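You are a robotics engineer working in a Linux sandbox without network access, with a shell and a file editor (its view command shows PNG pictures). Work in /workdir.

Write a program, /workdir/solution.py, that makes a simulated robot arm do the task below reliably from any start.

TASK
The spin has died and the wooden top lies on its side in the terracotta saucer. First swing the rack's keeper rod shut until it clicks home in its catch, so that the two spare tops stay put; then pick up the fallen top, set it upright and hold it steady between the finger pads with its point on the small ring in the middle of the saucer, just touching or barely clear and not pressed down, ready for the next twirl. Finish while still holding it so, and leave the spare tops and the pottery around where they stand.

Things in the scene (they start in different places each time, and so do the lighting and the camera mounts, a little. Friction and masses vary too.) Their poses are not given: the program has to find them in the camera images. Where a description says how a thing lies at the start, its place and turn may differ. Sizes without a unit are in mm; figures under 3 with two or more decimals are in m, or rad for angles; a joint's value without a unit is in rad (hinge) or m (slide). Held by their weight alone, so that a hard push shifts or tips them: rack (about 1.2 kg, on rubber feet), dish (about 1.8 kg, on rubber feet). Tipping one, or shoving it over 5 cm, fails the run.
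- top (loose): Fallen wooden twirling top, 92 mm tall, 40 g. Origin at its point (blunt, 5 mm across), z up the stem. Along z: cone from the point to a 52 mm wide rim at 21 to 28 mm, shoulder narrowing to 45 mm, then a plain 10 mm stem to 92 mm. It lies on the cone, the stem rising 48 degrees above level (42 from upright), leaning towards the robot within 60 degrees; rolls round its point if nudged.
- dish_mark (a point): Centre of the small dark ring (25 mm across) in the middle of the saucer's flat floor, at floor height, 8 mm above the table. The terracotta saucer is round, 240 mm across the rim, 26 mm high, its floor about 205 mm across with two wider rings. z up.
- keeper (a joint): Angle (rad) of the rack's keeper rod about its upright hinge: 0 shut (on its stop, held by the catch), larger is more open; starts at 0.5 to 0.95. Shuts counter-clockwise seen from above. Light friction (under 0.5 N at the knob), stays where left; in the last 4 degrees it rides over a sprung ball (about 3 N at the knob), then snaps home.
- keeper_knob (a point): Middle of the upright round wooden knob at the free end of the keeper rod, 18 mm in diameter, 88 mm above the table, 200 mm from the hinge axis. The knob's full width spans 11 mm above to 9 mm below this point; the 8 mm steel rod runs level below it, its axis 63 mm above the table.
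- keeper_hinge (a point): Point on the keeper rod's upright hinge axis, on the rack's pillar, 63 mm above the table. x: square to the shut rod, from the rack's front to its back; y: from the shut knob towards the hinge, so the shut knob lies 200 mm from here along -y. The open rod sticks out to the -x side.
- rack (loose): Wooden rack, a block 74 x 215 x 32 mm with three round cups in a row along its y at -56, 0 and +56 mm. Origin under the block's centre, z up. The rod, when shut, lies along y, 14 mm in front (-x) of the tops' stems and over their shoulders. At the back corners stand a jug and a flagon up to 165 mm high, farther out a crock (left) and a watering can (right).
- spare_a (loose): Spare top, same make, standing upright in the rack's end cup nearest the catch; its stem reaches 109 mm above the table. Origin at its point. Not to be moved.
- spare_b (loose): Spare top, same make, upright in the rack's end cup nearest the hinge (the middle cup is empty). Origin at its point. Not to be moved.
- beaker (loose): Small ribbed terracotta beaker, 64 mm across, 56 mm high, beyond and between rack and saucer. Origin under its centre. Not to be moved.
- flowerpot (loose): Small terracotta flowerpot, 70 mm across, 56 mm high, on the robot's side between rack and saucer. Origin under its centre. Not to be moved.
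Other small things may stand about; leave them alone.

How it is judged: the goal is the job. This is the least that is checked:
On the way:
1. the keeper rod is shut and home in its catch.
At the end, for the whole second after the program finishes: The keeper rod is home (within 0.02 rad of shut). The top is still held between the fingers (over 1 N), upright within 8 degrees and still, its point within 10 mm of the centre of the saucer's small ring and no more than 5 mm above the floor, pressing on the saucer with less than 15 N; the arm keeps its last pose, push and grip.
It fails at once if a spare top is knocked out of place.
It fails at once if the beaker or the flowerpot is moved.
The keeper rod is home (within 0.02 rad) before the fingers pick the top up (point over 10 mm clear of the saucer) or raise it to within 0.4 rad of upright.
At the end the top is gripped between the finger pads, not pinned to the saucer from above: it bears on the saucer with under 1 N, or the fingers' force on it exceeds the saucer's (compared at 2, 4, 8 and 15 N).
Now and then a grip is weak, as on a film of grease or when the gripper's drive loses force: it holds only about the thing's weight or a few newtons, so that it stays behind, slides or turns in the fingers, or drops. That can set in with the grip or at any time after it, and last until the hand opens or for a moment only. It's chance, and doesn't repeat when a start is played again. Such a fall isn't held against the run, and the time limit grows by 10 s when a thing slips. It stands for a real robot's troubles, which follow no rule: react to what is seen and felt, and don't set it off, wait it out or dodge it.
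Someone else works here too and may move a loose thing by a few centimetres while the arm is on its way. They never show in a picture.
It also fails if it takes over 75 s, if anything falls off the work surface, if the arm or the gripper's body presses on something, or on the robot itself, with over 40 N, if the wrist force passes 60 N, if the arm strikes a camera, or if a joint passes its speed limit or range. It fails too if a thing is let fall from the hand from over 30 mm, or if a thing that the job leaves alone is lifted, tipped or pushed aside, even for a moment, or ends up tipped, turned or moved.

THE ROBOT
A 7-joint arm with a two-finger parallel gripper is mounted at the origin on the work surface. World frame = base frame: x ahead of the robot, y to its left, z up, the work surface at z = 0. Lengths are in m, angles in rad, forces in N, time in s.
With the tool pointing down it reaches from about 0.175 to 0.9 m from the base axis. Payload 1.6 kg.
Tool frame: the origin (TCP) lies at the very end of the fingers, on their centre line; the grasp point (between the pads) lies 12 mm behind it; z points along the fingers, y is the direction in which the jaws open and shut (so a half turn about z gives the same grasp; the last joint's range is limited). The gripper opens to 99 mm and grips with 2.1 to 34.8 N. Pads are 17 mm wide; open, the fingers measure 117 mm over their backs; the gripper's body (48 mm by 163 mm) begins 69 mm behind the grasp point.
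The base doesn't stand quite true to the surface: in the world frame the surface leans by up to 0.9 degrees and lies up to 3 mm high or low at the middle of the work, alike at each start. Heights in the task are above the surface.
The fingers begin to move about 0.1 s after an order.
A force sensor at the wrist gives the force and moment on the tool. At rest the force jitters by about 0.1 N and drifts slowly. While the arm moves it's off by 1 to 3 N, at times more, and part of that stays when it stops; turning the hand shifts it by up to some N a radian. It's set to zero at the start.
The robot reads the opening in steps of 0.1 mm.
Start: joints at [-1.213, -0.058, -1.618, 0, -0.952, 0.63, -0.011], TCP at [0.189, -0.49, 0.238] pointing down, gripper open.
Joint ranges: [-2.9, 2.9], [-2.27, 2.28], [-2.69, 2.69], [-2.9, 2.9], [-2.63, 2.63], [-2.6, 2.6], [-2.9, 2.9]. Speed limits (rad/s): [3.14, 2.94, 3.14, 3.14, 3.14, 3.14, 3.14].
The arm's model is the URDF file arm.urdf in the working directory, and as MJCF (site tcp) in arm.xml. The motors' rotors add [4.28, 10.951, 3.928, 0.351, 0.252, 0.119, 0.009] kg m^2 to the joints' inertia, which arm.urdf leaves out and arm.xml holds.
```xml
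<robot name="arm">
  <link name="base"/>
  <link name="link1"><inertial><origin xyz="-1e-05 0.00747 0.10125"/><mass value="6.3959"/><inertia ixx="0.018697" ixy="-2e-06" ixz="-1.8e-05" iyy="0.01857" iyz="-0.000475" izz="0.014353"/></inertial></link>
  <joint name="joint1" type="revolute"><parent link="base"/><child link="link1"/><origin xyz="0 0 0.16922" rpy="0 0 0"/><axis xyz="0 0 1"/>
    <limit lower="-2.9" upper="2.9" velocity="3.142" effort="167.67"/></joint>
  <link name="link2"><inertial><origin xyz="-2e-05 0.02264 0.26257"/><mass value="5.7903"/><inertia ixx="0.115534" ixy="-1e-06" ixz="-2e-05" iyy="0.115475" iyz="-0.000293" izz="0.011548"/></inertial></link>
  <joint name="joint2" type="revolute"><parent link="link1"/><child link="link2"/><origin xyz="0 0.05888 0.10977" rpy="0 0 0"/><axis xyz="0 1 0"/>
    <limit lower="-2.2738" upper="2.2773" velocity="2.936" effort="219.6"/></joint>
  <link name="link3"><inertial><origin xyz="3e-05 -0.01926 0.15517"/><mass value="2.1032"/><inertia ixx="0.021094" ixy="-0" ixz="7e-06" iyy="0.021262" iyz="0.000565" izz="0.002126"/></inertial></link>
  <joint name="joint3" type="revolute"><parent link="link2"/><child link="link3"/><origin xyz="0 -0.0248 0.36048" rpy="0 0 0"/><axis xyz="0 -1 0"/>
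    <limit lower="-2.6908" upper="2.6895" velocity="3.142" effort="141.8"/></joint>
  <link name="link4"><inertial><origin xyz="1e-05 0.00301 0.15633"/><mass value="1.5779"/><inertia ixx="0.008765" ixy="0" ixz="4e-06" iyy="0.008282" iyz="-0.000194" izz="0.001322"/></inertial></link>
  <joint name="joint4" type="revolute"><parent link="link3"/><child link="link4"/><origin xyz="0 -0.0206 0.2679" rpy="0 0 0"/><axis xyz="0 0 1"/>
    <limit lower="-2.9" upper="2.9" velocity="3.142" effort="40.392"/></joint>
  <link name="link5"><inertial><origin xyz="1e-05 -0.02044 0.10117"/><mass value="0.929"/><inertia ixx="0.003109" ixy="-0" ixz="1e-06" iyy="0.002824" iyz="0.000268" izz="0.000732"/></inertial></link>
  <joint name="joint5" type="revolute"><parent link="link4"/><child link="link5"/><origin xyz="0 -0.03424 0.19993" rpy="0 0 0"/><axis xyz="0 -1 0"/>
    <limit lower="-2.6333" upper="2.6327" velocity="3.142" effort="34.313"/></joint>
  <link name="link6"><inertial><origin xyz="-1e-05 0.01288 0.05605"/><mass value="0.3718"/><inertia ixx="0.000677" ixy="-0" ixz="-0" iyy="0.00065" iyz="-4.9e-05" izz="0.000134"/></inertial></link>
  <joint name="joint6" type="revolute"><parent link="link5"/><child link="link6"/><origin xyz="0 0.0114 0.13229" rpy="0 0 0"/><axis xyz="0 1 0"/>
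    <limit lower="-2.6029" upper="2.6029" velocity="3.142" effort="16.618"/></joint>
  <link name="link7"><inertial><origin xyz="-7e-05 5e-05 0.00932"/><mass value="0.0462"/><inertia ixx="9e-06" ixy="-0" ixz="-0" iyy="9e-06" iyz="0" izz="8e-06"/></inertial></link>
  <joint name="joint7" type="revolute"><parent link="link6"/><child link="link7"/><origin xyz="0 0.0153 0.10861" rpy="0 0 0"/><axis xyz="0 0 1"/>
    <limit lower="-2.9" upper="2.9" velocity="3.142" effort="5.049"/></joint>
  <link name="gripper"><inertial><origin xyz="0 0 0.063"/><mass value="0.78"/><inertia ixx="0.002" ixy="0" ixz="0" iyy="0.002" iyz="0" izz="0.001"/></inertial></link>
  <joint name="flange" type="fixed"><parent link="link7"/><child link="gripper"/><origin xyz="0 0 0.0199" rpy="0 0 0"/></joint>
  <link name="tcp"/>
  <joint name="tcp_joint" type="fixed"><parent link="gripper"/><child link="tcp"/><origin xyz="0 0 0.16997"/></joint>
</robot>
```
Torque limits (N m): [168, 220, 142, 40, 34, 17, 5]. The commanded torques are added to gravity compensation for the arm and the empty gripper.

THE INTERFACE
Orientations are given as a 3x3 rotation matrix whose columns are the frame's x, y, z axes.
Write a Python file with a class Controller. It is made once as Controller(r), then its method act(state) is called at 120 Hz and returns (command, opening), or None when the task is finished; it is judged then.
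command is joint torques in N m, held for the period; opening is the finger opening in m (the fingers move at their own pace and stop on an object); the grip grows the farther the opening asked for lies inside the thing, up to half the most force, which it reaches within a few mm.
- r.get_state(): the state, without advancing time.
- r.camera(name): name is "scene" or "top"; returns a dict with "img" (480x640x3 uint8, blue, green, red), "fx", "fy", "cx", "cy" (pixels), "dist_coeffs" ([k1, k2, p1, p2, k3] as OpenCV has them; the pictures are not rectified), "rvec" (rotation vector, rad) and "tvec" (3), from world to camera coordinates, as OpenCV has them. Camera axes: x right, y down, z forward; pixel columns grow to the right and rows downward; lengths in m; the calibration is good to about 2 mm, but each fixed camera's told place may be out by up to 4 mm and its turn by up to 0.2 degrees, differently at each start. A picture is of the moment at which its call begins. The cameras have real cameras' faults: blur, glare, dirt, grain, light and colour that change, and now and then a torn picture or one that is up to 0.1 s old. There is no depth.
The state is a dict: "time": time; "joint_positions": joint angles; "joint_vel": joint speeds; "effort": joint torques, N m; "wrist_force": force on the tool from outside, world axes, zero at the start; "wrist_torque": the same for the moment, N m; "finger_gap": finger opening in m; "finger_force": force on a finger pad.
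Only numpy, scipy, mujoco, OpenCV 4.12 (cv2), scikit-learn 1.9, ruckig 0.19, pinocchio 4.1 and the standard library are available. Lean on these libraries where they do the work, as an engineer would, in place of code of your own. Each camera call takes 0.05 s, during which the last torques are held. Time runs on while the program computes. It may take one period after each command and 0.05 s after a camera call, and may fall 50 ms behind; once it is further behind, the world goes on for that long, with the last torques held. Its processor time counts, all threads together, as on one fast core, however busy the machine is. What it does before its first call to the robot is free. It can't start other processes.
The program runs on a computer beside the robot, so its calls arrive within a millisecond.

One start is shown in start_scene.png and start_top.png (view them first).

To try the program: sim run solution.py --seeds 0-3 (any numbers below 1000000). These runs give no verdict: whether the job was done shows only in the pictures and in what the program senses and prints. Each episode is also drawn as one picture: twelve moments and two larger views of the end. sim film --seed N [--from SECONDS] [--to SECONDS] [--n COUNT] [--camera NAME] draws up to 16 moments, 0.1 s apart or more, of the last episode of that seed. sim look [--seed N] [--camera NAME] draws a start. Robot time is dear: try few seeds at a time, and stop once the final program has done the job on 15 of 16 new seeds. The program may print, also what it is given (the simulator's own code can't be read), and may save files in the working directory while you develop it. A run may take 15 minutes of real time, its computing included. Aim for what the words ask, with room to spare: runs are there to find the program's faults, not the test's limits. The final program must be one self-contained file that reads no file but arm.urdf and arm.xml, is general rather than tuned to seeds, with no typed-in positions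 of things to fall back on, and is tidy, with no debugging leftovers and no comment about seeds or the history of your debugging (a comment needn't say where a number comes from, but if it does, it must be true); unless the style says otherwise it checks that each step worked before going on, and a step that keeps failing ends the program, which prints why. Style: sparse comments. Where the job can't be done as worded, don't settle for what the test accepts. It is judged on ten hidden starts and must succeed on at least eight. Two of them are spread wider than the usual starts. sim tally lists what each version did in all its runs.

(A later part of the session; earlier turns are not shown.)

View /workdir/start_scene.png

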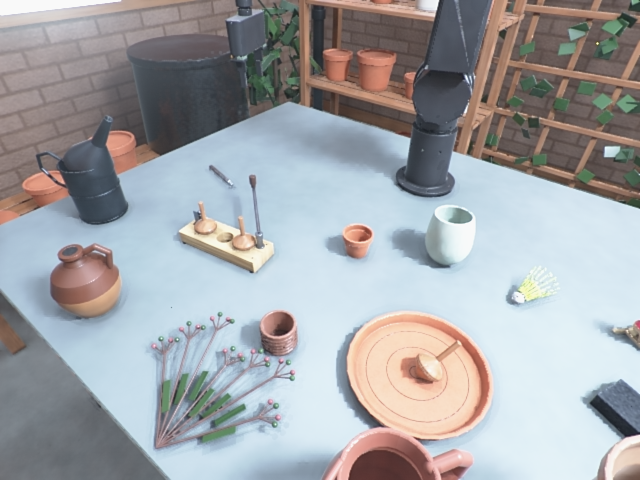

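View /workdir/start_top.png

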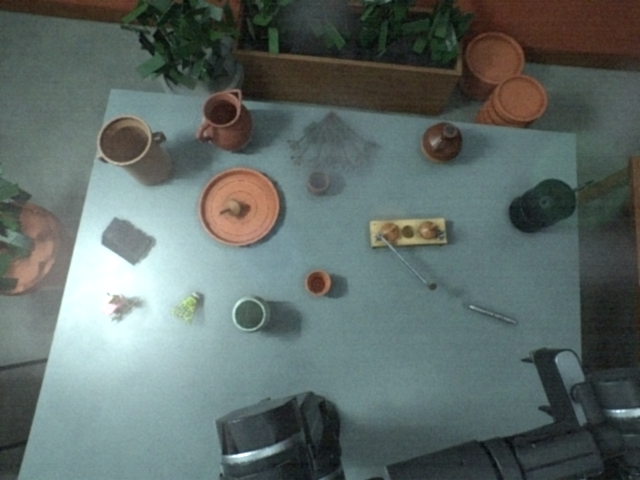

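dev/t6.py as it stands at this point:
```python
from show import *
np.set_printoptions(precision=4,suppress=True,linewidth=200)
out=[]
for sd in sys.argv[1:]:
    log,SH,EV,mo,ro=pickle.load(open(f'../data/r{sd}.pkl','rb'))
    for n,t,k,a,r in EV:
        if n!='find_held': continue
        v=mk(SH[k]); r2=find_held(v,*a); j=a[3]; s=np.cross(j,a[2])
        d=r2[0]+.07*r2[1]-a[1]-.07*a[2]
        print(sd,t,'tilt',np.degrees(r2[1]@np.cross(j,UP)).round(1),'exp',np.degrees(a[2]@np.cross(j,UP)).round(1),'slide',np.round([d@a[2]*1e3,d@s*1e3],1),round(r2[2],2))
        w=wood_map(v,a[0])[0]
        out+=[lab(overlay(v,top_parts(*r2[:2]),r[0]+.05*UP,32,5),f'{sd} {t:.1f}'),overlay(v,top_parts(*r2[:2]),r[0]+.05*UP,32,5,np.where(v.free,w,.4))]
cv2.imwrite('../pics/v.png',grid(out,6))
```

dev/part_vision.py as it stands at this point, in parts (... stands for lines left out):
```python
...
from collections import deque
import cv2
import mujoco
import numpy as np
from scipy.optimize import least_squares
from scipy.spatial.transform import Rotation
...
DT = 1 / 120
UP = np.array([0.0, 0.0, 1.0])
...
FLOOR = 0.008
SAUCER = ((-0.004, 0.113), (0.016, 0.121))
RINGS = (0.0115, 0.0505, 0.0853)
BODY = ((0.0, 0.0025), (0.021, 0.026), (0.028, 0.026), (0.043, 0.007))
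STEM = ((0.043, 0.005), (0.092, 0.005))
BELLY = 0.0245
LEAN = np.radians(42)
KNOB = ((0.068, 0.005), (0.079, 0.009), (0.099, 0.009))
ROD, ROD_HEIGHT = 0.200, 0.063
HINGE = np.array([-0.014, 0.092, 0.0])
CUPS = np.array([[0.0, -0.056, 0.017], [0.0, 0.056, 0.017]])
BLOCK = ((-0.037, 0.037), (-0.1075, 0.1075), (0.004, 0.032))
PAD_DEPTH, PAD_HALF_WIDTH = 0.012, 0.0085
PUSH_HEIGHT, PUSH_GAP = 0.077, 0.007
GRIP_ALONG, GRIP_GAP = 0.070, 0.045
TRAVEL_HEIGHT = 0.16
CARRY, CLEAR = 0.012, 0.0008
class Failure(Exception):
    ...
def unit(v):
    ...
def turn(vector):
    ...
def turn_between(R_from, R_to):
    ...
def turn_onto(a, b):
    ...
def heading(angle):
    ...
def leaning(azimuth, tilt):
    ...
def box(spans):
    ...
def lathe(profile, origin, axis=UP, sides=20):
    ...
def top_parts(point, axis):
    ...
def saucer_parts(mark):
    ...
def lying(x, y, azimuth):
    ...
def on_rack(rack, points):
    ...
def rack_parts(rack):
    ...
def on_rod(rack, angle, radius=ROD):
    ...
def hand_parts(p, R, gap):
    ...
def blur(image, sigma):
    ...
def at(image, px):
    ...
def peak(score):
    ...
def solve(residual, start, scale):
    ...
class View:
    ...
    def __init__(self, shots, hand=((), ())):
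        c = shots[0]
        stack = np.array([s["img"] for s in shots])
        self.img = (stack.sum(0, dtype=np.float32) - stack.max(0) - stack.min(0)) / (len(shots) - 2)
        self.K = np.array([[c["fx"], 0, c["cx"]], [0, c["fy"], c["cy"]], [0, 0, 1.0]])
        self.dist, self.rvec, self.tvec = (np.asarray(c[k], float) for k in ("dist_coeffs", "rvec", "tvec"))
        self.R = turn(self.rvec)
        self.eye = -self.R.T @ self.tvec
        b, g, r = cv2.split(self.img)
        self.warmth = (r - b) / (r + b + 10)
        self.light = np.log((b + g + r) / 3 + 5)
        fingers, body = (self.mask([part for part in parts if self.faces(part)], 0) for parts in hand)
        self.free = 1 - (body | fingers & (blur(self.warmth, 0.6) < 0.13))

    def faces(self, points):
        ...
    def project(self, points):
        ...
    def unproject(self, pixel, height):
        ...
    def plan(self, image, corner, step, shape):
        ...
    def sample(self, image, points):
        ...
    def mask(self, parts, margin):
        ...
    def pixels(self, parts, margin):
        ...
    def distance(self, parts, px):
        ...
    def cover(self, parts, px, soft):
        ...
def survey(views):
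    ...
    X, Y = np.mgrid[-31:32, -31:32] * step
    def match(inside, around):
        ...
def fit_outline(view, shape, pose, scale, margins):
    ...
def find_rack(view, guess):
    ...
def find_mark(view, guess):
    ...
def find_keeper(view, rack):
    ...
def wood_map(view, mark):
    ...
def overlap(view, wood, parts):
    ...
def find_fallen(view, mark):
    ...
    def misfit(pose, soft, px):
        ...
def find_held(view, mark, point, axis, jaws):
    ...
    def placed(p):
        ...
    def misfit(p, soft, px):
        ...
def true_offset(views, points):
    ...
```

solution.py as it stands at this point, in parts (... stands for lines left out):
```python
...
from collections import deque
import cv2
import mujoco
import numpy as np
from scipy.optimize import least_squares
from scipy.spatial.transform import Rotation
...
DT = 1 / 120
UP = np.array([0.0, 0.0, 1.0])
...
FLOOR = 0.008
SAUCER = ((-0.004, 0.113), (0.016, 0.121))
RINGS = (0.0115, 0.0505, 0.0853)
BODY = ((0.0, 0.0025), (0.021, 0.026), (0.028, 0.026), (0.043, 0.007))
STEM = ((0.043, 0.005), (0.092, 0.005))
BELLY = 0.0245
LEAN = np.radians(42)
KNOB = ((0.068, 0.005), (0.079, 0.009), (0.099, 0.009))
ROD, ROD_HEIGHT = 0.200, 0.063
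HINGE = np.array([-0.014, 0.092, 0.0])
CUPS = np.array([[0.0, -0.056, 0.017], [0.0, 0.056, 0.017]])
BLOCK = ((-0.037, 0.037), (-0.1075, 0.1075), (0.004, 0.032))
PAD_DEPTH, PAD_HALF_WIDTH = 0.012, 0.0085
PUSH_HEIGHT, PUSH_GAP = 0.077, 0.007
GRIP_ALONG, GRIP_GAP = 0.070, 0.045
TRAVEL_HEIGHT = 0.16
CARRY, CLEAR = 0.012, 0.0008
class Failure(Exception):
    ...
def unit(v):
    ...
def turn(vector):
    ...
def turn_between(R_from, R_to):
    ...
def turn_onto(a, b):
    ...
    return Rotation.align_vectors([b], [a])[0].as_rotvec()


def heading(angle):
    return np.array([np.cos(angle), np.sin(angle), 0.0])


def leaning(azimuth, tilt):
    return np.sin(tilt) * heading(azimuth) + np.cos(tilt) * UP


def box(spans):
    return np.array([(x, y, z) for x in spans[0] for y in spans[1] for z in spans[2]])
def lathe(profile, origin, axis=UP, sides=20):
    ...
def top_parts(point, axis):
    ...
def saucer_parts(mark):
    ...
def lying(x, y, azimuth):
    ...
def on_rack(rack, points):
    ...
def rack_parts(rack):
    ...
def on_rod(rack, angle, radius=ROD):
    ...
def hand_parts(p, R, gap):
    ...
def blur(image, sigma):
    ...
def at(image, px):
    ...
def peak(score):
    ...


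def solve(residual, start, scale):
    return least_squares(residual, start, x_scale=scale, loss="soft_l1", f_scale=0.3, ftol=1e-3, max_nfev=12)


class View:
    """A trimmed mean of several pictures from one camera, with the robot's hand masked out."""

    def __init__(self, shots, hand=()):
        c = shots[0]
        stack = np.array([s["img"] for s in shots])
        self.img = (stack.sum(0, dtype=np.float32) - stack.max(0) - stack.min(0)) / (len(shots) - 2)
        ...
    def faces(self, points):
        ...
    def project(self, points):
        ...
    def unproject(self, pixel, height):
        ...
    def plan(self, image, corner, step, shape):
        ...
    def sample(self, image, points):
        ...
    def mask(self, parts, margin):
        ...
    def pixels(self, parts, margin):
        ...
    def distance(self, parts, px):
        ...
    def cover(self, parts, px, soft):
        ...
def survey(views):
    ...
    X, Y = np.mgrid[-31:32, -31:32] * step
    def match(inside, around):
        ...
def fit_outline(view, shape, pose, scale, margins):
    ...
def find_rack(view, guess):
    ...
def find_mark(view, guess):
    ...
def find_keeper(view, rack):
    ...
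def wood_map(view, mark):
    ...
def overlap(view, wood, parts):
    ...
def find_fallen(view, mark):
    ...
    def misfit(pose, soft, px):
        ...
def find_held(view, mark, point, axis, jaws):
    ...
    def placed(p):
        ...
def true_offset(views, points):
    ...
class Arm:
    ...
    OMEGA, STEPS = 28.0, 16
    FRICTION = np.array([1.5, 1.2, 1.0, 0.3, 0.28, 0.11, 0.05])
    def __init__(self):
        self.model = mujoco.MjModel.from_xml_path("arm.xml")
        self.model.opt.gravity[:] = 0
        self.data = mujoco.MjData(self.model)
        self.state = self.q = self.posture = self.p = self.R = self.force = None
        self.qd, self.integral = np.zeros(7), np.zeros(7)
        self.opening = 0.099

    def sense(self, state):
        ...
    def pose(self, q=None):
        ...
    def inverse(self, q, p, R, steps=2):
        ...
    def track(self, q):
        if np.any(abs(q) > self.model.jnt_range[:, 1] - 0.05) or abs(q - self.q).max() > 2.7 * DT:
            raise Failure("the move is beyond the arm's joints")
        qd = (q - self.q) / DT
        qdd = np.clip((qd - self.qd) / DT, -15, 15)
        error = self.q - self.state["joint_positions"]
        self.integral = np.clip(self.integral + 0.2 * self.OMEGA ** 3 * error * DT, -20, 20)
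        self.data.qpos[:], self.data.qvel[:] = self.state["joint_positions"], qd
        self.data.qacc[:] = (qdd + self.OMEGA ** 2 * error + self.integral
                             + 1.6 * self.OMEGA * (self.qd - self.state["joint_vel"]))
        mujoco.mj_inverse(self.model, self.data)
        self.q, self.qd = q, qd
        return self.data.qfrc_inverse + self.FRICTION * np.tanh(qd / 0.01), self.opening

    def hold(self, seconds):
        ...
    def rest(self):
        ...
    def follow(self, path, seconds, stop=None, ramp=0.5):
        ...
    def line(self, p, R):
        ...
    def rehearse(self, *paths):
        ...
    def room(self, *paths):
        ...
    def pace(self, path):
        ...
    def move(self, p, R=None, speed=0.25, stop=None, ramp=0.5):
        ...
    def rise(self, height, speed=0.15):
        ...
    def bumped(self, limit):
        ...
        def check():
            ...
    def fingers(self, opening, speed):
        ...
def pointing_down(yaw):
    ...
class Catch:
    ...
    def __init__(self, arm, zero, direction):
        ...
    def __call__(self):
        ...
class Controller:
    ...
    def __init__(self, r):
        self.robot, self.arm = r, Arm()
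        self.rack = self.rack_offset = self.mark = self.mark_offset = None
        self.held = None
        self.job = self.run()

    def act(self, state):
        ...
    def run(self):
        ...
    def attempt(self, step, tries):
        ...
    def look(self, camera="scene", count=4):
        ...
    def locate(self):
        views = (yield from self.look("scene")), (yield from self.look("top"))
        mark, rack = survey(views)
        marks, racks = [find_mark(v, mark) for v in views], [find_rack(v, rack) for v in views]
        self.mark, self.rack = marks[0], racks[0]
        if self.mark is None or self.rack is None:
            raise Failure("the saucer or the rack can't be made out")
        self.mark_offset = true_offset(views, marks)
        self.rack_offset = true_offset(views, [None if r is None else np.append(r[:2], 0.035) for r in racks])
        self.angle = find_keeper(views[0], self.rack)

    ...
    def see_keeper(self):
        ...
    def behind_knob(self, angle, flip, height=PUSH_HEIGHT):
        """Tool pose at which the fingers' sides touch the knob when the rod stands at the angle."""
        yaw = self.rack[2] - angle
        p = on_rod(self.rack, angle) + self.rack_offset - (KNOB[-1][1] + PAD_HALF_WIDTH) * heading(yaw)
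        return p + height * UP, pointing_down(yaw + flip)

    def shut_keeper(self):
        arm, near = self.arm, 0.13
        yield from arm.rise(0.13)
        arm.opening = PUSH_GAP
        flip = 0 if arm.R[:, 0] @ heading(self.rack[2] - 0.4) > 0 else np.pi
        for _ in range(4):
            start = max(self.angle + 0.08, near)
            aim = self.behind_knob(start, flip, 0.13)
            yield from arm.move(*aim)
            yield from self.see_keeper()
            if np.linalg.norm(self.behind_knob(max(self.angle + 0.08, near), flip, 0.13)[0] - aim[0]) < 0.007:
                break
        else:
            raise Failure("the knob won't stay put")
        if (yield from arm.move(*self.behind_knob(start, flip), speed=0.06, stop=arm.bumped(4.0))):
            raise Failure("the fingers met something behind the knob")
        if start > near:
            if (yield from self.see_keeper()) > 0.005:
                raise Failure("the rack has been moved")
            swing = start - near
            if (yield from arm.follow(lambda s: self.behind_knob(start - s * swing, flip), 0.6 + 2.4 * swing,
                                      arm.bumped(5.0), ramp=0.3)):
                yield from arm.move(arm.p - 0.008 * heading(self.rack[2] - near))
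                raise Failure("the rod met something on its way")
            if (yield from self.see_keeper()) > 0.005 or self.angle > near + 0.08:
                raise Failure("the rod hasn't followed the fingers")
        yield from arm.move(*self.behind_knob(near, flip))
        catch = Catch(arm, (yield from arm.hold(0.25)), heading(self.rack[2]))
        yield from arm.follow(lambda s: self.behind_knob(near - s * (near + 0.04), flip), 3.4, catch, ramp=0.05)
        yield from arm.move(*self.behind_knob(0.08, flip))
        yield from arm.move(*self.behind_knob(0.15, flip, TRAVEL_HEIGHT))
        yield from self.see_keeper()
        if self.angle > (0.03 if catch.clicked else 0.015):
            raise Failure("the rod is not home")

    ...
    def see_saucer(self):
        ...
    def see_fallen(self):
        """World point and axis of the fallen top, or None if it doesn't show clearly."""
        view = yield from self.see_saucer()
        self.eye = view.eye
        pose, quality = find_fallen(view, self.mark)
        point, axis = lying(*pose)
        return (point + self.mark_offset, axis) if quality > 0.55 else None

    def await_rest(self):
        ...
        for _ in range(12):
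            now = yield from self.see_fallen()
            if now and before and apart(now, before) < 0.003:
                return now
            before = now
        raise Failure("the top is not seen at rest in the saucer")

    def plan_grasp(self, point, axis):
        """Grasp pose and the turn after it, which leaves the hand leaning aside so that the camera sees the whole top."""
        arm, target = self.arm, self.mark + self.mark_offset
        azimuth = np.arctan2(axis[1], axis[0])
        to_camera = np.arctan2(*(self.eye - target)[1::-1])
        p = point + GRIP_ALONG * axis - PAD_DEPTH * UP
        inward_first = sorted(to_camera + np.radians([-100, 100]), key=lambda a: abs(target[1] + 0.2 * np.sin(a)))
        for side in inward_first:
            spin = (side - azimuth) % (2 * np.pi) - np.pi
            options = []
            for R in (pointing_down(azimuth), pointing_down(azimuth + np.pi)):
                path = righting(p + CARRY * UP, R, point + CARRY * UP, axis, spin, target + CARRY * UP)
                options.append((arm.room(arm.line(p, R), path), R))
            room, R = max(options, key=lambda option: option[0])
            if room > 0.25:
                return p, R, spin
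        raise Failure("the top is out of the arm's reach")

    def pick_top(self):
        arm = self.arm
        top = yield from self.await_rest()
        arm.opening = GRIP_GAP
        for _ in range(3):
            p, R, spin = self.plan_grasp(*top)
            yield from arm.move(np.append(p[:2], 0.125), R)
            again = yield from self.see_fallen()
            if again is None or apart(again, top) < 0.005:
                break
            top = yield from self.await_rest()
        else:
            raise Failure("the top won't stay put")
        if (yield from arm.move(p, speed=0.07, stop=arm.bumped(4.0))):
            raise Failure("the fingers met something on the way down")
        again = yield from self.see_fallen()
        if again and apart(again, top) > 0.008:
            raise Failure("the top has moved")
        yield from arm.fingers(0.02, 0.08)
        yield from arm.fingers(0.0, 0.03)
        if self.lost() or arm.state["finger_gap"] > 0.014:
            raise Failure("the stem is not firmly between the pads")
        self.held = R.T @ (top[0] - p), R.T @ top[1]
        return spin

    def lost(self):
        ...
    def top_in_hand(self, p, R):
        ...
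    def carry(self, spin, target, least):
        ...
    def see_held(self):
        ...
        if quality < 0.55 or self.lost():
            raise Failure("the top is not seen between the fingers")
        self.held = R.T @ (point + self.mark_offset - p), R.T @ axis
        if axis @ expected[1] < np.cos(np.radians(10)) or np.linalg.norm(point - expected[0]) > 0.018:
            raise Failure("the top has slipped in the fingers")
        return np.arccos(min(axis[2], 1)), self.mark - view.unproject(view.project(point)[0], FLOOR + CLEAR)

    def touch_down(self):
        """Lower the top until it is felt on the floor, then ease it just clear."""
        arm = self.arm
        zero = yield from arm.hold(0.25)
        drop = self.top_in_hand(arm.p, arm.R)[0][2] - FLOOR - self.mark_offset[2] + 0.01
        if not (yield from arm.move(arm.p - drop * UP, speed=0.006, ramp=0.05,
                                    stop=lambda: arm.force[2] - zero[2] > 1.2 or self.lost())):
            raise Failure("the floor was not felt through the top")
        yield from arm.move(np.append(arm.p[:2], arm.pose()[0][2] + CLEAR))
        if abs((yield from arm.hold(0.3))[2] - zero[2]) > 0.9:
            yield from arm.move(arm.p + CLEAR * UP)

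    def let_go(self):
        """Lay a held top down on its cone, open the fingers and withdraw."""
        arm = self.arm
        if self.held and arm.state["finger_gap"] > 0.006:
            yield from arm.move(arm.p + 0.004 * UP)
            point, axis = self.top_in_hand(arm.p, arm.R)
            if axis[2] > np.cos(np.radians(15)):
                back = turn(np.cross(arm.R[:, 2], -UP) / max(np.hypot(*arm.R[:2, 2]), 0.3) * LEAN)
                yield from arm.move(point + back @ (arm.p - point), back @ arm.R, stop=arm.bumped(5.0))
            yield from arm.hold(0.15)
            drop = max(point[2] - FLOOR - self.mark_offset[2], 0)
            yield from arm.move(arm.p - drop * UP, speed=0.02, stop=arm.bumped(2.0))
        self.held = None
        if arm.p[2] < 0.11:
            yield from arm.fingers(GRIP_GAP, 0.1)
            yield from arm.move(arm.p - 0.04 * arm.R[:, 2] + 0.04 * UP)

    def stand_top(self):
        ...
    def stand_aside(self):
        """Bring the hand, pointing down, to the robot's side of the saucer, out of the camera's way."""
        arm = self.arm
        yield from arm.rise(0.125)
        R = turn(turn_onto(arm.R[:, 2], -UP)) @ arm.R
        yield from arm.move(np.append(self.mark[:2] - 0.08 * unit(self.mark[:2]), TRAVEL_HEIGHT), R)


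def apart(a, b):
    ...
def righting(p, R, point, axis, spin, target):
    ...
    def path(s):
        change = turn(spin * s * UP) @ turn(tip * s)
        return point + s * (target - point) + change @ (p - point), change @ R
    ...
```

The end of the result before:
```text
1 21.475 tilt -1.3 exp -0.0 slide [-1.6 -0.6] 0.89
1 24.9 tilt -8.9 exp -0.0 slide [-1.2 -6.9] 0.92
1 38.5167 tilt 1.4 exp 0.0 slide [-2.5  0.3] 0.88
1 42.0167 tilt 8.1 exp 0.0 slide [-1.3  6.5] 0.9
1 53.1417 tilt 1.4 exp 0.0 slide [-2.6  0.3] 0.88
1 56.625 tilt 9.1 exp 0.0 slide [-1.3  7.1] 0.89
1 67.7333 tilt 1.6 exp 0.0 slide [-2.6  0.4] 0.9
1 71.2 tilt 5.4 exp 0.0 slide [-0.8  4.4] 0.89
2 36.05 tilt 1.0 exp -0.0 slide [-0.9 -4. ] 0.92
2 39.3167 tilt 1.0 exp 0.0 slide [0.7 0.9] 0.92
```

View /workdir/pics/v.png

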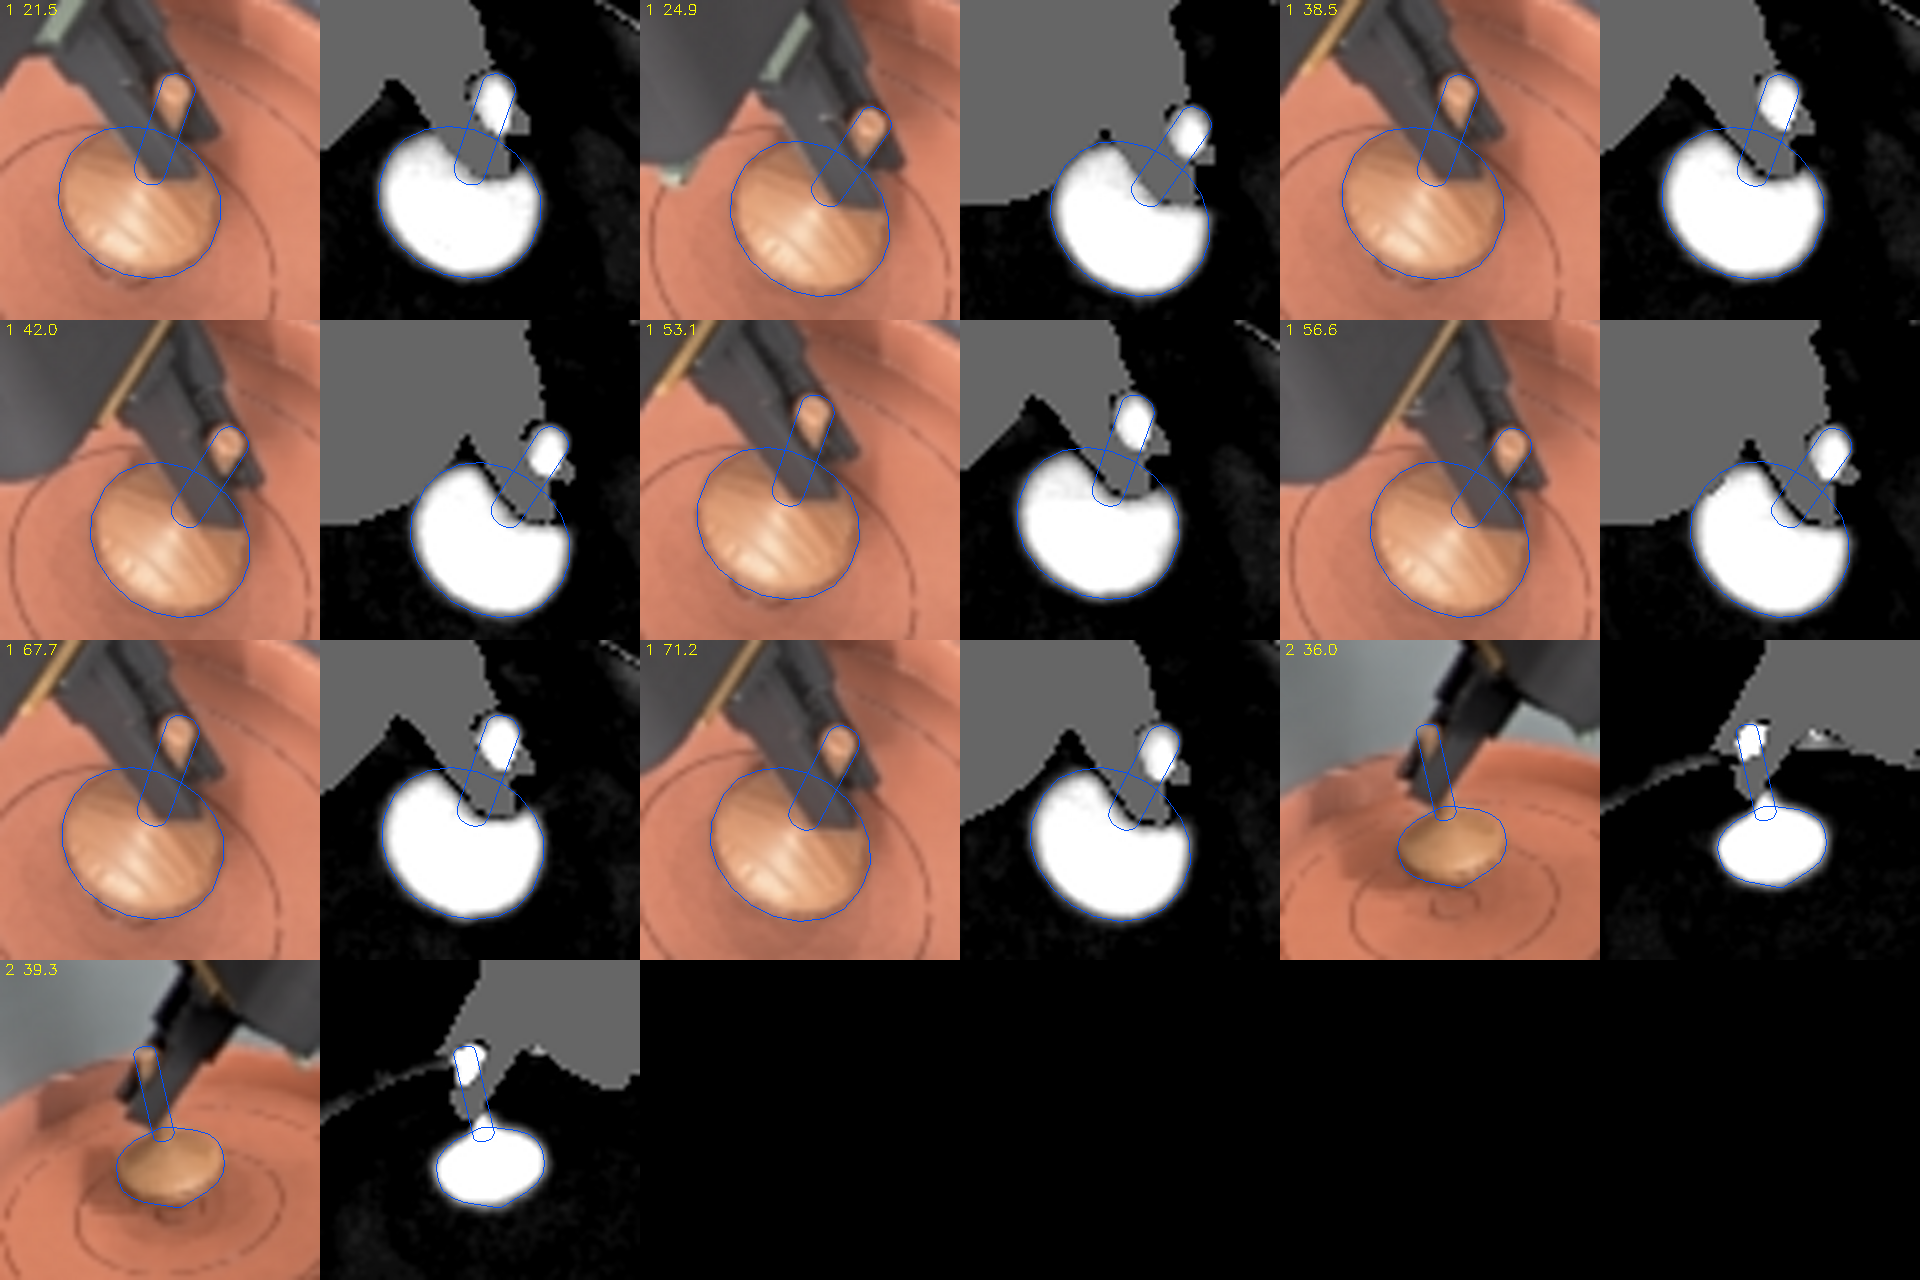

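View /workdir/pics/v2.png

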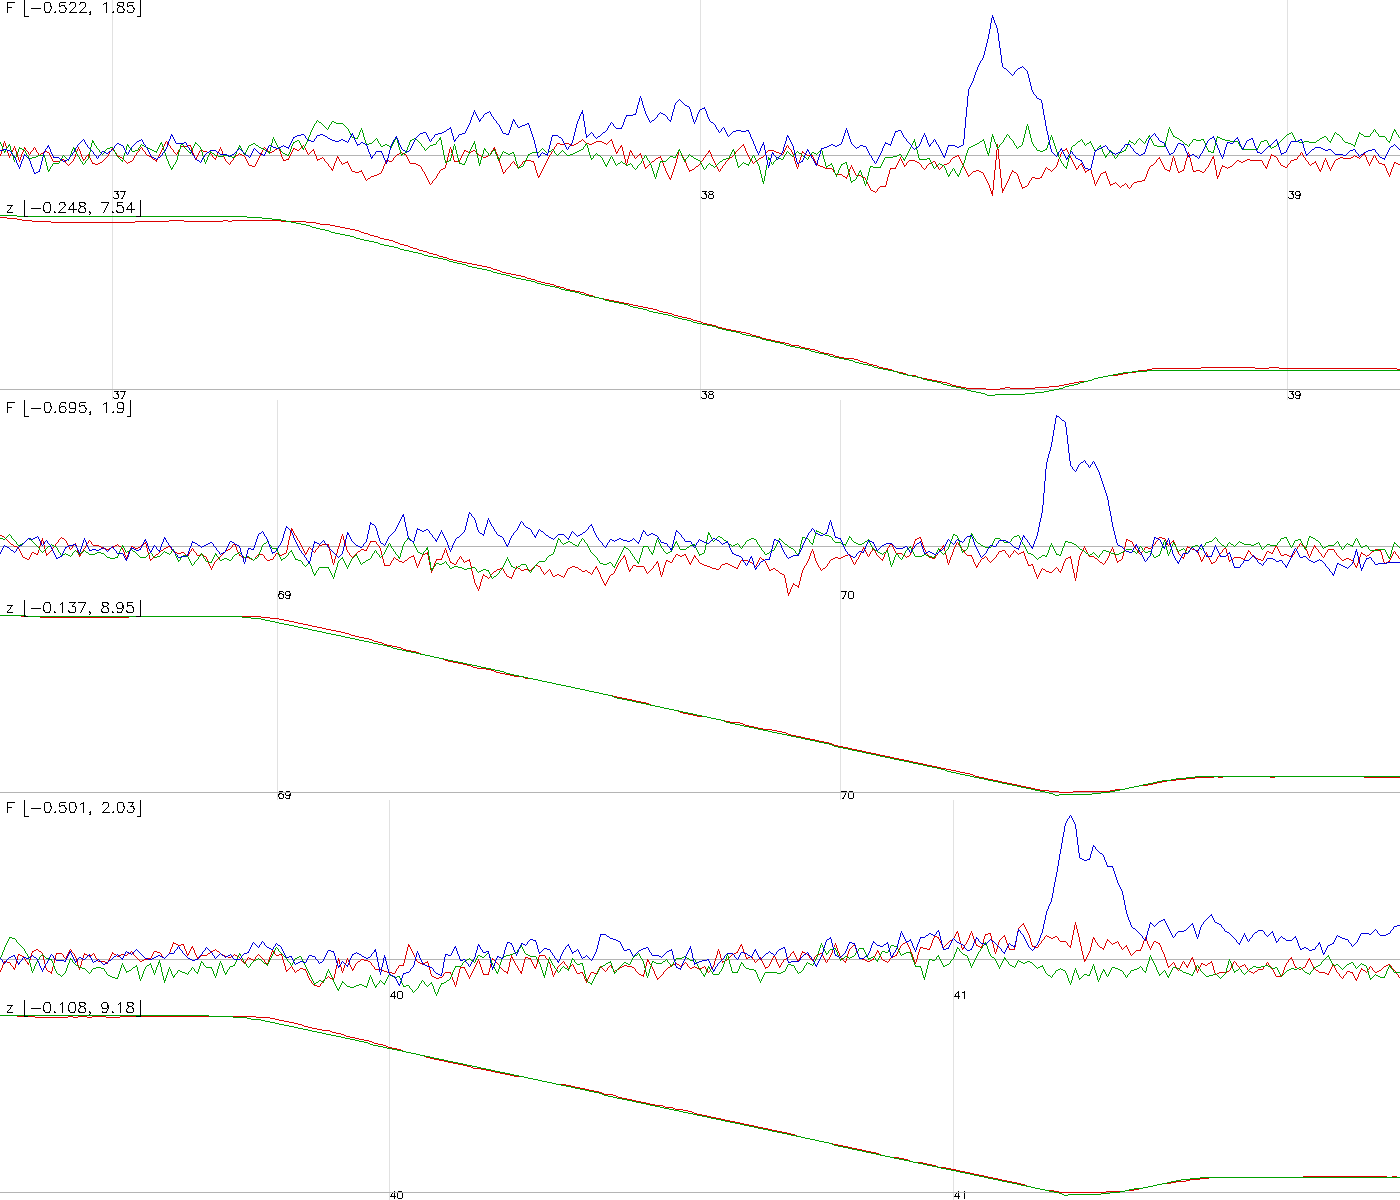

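```bash
cd /workdir; python3 - <<'E'
v=open('dev/part_vision.py').read()
v=v.replace('''        self.free = 1 - (body | fingers & (blur(self.warmth, 0.6) < 0.13))
''','''        if fingers.any():
            colour = blur(r - b, 0.6)
            fingers &= colour < np.percentile(colour[fingers > 0], 25) + 22
        self.free = 1 - (body | fingers)
''').replace('with the robot\'s hand masked out."""','with the hand masked out but for what shows between the fingers."""')
open('dev/part_vision.py','w').write(v)
t=open('dev/part_task.py').read()
a=t.index('    def plan_grasp'); b=t.index('    def pick_top')
t=t[:a]+'''    def plan_grasp(self, point, axis):
        """Grasp pose, and the spin after which the hand leans towards the table's middle and across the camera's view."""
        arm, target = self.arm, self.mark + self.mark_offset
        azimuth, to_camera, to_base = bearing(axis), bearing(self.eye - target), bearing(-target)
        sense = 1 if target[1] < 0 else -1
        # Leaning at the base would line the wrist up with the forearm.
        side = to_camera + sense * min(np.radians(100), (sense * (to_base - to_camera)) % (2 * np.pi) - np.radians(50))
        spin = (side - azimuth) % (2 * np.pi) - np.pi
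        p = point + GRIP_ALONG * axis - PAD_DEPTH * UP
        options = []
        for R in (pointing_down(azimuth), pointing_down(azimuth + np.pi)):
            for turning in (spin, spin - np.copysign(2 * np.pi, spin))[:1 + (abs(spin) > 2)]:
                qs = arm.rehearse(arm.line(p, R), righting(p, R, point, axis, turning, target))
                if np.all(abs(qs) < arm.limits - 0.2):
                    options.append((abs(np.diff(qs, axis=0)).max(1).sum(), R, turning))
        if not options:
            raise Failure("the top is out of the arm's reach")
        return p, *min(options, key=lambda option: option[0])[1:]

'''+t[b:]
a=t.index('    def touch_down'); b=t.index('    def let_go')
t=t[:a]+'''    def touch_down(self):
        """Lower the top until it is felt on the floor, then ease it just clear."""
        arm = self.arm
        lowest = arm.p - (self.top_in_hand(arm.p, arm.R)[0][2] - FLOOR - self.mark_offset[2] + 0.01) * UP
        for _ in range(4):
            zero = yield from arm.hold(0.2)
            if not (yield from arm.move(lowest, speed=0.006, ramp=0.05,
                                        stop=lambda: arm.force[2] - zero[2] > 1.3 or self.lost())):
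                break
            if self.lost():
                raise Failure("the grip has failed")
            pressed = yield from arm.hold(0.15)
            yield from arm.move(np.append(arm.p[:2], arm.pose()[0][2] + CLEAR))
            if pressed[2] - (yield from arm.hold(0.2))[2] > 0.7:
                return
        raise Failure("the floor was not felt through the top")

'''+t[b:]
t=t.replace('''        change = turn(spin * s * UP) @ turn(tip * s)''','''        change = turn(spin * s * UP) @ turn(tip * s ** 1.5)''')
t=t.replace("self.rack = self.rack_offset = self.mark = self.mark_offset = None\n        self.held = None","self.rack = self.rack_offset = self.angle = None\n        self.mark = self.mark_offset = self.eye = self.held = None")
t=t.replace("        self.eye = view.eye\n","").replace("        self.mark, self.rack = marks[0], racks[0]\n","        self.mark, self.rack, self.eye = marks[0], racks[0], views[0].eye\n")
open('dev/part_task.py','w').write(t)
a=open('dev/part_arm.py').read()
i=a.index('    def room'); j=a.index('    def pace'); a=a[:i]+a[j:]
a=a.replace("self.model.jnt_range[:, 1] - 0.05","self.limits - 0.05").replace("        self.state = self.q =","        self.limits = self.model.jnt_range[:, 1]\n        self.state = self.q =")
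open('dev/part_arm.py','w').write(a)
v=open('dev/part_vision.py').read()
v=v.replace("def leaning(","def bearing(vector):\n    return np.arctan2(vector[1], vector[0])\n\n\ndef leaning("); open('dev/part_vision.py','w').write(v)
E
cat dev/part_vision.py dev/part_arm.py dev/part_task.py > solution.py
cat > dev/t7.py <<'E'
import sys; sys.path.insert(0,'/workdir')
from solution import *
import time
np.set_printoptions(precision=2,suppress=True,linewidth=200)
q0=np.array([-1.213,-0.058,-1.618,0,-0.952,0.63,-0.011])
for m in [(.45,-.33),(.5,-.29),(.62,-.2),(.54,-.08),(.46,-.1),(.5,.08),(.45,.3),(.63,.22),(.55,.36),(.66,.33)]:
  row=[];lo=np.full(7,9.);hi=-lo;mx=0
  for az in np.radians(np.arange(0,360,30)):
    c=Controller(None); a=c.arm; a.sense(dict(joint_positions=q0,wrist_force=np.zeros(3)))
    c.mark=np.array([*m,FLOOR]); c.mark_offset=np.zeros(3); c.eye=np.array([.97,.37,.62])
    a.q=a.rehearse(a.line(np.array([m[0]-.08,m[1],.16]),pointing_down(0)))[-1]; a.p,a.R=a.pose(a.q)
    P=lying(m[0]+.04*np.cos(az),m[1]+.04*np.sin(az),az)
    try: t0=time.process_time(); p,R,spin=c.plan_grasp(*P); t0=time.process_time()-t0
    except Failure: row.append('FAIL'); continue
    t1=a.pace(a.line(p,R)); a.q=a.rehearse(a.line(p,R))[-1]; a.p,a.R=p,R
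    path=righting(p,R,*P,spin,c.mark); t2=a.pace(path); qs=a.rehearse(path); lo=np.minimum(lo,qs.min(0)); hi=np.maximum(hi,qs.max(0))
    mx=max(mx,max((path(s)[0]-.41*path(s)[1][:,2])[0] for s in np.linspace(0,1,20)))
    row.append('%.1f/%.1f'%(t1,t2))
  print(m,*row,'\n     ',lo,hi,round(mx,2),round(t0,3),round(np.degrees(bearing(-path(1)[1][:,2]))))
E
python3 dev/t7.py; cd dev; python3 t6.py 1 2
```

```text
(0.45, -0.33) FAIL 0.5/5.3 0.9/4.8 1.5/4.1 2.1/3.4 2.8/2.5 0.2/1.9 0.6/1.8 1.2/1.7 1.8/2.0 2.3/2.6 2.8/3.4 
      [-0.79 -0.05 -2.13 -0.88 -0.88  0.17 -1.33] [-0.17  0.39 -1.51  0.08 -0.68  0.68  2.39] 0.6 0.008 94
(0.5, -0.29) FAIL FAIL 0.9/4.9 1.5/4.2 2.1/3.5 2.8/2.7 0.2/1.9 0.7/1.8 1.3/1.7 1.8/1.9 2.3/2.5 2.8/3.2 
      [-0.68  0.01 -2.08 -0.88 -0.87  0.17 -1.34] [-0.08  0.44 -1.44  0.06 -0.69  0.66  2.52] 0.63 0.008 100
(0.62, -0.2) FAIL FAIL FAIL FAIL FAIL FAIL FAIL FAIL FAIL FAIL FAIL FAIL 
      [9. 9. 9. 9. 9. 9. 9.] [-9. -9. -9. -9. -9. -9. -9.] 0 1.636 100
(0.54, -0.08) FAIL FAIL FAIL FAIL FAIL FAIL FAIL FAIL FAIL FAIL FAIL FAIL 
      [9. 9. 9. 9. 9. 9. 9.] [-9. -9. -9. -9. -9. -9. -9.] 0 1.816 100
(0.46, -0.1) FAIL FAIL FAIL FAIL FAIL FAIL FAIL FAIL FAIL FAIL FAIL FAIL 
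      [9. 9. 9. 9. 9. 9. 9.] [-9. -9. -9. -9. -9. -9. -9.] 0 1.996 100
(0.5, 0.08) FAIL FAIL FAIL FAIL FAIL FAIL FAIL FAIL FAIL FAIL FAIL FAIL 
      [9. 9. 9. 9. 9. 9. 9.] [-9. -9. -9. -9. -9. -9. -9.] 0 2.159 100
(0.45, 0.3) FAIL FAIL FAIL FAIL FAIL FAIL FAIL FAIL FAIL FAIL FAIL FAIL 
      [9. 9. 9. 9. 9. 9. 9.] [-9. -9. -9. -9. -9. -9. -9.] 0 2.342 100
(0.63, 0.22) FAIL FAIL FAIL FAIL FAIL FAIL FAIL FAIL FAIL FAIL FAIL FAIL 
      [9. 9. 9. 9. 9. 9. 9.] [-9. -9. -9. -9. -9. -9. -9.] 0 2.529 100
(0.55, 0.36) FAIL FAIL FAIL FAIL FAIL FAIL FAIL FAIL FAIL FAIL FAIL FAIL 
      [9. 9. 9. 9. 9. 9. 9.] [-9. -9. -9. -9. -9. -9. -9.] 0 2.711 100
(0.66, 0.33) FAIL FAIL FAIL FAIL FAIL FAIL FAIL FAIL FAIL FAIL FAIL FAIL 
      [9. 9. 9. 9. 9. 9. 9.] [-9. -9. -9. -9. -9. -9. -9.] 0 2.88 100
1 21.475 tilt -1.1 exp -0.0 slide [-1.7 -0.4] 0.9
1 24.9 tilt -8.8 exp -0.0 slide [-1.3 -6.8] 0.91
1 38.5167 tilt 1.3 exp 0.0 slide [-2.5  0.2] 0.89
1 42.0167 tilt 8.0 exp 0.0 slide [-1.3  6.4] 0.89
1 53.1417 tilt 1.3 exp 0.0 slide [-2.6  0.2] 0.89
1 56.625 tilt 9.1 exp 0.0 slide [-1.3  7.1] 0.89
1 67.7333 tilt 1.4 exp 0.0 slide [-2.5  0.3] 0.9
1 71.2 tilt 5.3 exp 0.0 slide [-0.7  4.4] 0.89
2 36.05 tilt 0.9 exp -0.0 slide [-1.  -4.2] 0.93
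2 39.3167 tilt 1.0 exp 0.0 slide [0.7 1. ] 0.94
```

```bash
cd /workdir; python3 - <<'E'
t=open('dev/part_task.py').read()
t=t.replace("        flip = 0 if arm.R[:, 0] @ heading(self.rack[2] - 0.4) > 0 else np.pi\n","").replace(", flip","").replace("pointing_down(yaw + flip)","pointing_down(yaw + np.pi)")
t=t.replace('''        R = turn(turn_onto(arm.R[:, 2], -UP)) @ arm.R
        yield from arm.move(np.append(self.mark[:2] - 0.08 * unit(self.mark[:2]), TRAVEL_HEIGHT), R)
''','''        yield from arm.move(np.append(self.mark[:2] - 0.06 * unit(self.mark[:2]), TRAVEL_HEIGHT),
                            pointing_down(bearing(-self.mark)))
''')
open('dev/part_task.py','w').write(t)
E
cat dev/part_vision.py dev/part_arm.py dev/part_task.py > solution.py; sed -i 's/pointing_down(0)/pointing_down(bearing(-c.mark))/' dev/t7.py; python3 dev/t7.py
```

```text
(0.45, -0.33) 0.5/4.3 1.1/5.5 1.6/6.8 1.3/4.1 0.7/3.4 0.2/2.5 0.7/1.9 1.3/1.8 1.6/1.7 1.0/2.0 0.5/2.6 0.5/3.4 
      [-0.79 -0.14 -2.2  -0.88 -0.84  0.09 -1.53] [-0.17  0.38 -1.52  0.14 -0.6   0.62  1.82] 0.56 0.008 94
(0.5, -0.29) 0.5/4.1 1.0/5.2 1.5/6.5 1.4/4.2 0.8/3.5 0.2/2.7 0.6/1.9 1.2/1.8 1.7/1.7 1.1/1.9 0.6/2.5 0.5/3.2 
      [-0.68 -0.08 -2.14 -0.88 -0.84  0.09 -1.5 ] [-0.08  0.43 -1.46  0.12 -0.61  0.63  1.81] 0.61 0.008 100
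(0.62, -0.2) 0.6/3.6 0.8/4.6 1.3/5.7 1.6/4.4 1.0/3.7 0.3/3.0 0.4/2.2 1.0/1.9 1.6/1.8 1.3/1.8 0.8/2.2 0.6/2.8 
      [-0.45  0.14 -1.91 -0.88 -0.86  0.09 -1.66] [ 0.07  0.61 -1.22  0.09 -0.63  0.69  1.75] 0.71 0.008 112
(0.54, -0.08) 0.6/3.5 0.6/4.4 1.2/5.6 1.8/4.7 1.2/4.1 0.5/3.3 0.2/2.5 0.8/1.9 1.5/1.7 1.5/1.7 0.9/2.1 0.6/2.7 
      [-0.31 -0.14 -2.2  -0.88 -0.85  0.12 -1.55] [ 0.33  0.35 -1.57  0.08 -0.62  0.64  1.83] 0.63 0.009 122
(0.46, -0.1) 0.6/3.6 0.7/4.6 1.2/5.8 1.8/4.7 1.2/4.1 0.5/3.3 0.2/2.4 0.9/1.6 1.6/1.5 1.4/1.6 0.9/2.1 0.6/2.8 
      [-0.41 -0.4  -2.41 -0.85 -0.84  0.15 -1.58] [ 0.35  0.16 -1.78  0.08 -0.62  0.62  1.86] 0.55 0.009 118
(0.5, 0.08) 0.6/3.6 0.6/2.9 0.9/2.2 1.4/1.5 1.5/0.9 0.9/0.8 0.2/1.4 0.5/2.2 1.2/3.0 1.8/3.7 1.2/5.4 0.7/4.5 
      [-0.28 -0.2  -2.13 -0.08 -0.92  0.26 -2.35] [ 0.32  0.37 -1.58  0.59 -0.67  0.75  1.36] 0.65 0.016 -68
(0.45, 0.3) 0.5/4.1 0.6/3.2 0.6/2.4 1.1/1.8 1.6/1.5 1.3/1.6 0.7/1.7 0.2/2.6 0.7/3.4 1.4/4.1 1.6/6.5 1.0/5.2 
      [ 0.07 -0.18 -2.21 -0.12 -0.83  0.13 -1.88] [ 0.73  0.33 -1.6   0.84 -0.62  0.64  1.46] 0.56 0.016 -92
(0.63, 0.22) 0.6/3.5 0.6/2.7 0.8/1.9 1.3/1.3 1.6/1.0 1.0/1.2 0.4/1.5 0.3/2.3 0.9/3.0 1.6/3.7 1.4/5.4 0.8/4.4 
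      [-0.06  0.23 -1.7  -0.06 -0.9   0.21 -2.05] [ 0.46  0.68 -1.13  0.7  -0.64  0.79  1.51] 0.77 0.016 -76
(0.55, 0.36) 0.5/4.0 0.6/3.1 0.5/2.4 1.1/1.9 1.6/1.7 1.3/1.8 0.7/1.9 0.2/2.6 0.7/3.4 1.3/4.1 1.6/6.3 1.1/5.0 
      [ 0.17  0.13 -1.9  -0.12 -0.85  0.1  -1.75] [ 0.7   0.62 -1.22  0.86 -0.61  0.69  1.54] 0.66 0.008 -97
(0.66, 0.33) 0.7/3.5 0.7/2.7 0.6/2.0 1.2/1.5 1.7/1.5 1.2/1.6 0.5/1.8 0.2/2.5 0.8/3.3 1.4/4.0 1.5/5.5 1.0/4.4 
      [ 0.09  0.38 -1.58 -0.09 -0.88  0.14 -1.77] [ 0.57  0.84 -0.9   0.81 -0.6   0.8   1.45] 0.77 0.016 -93
```

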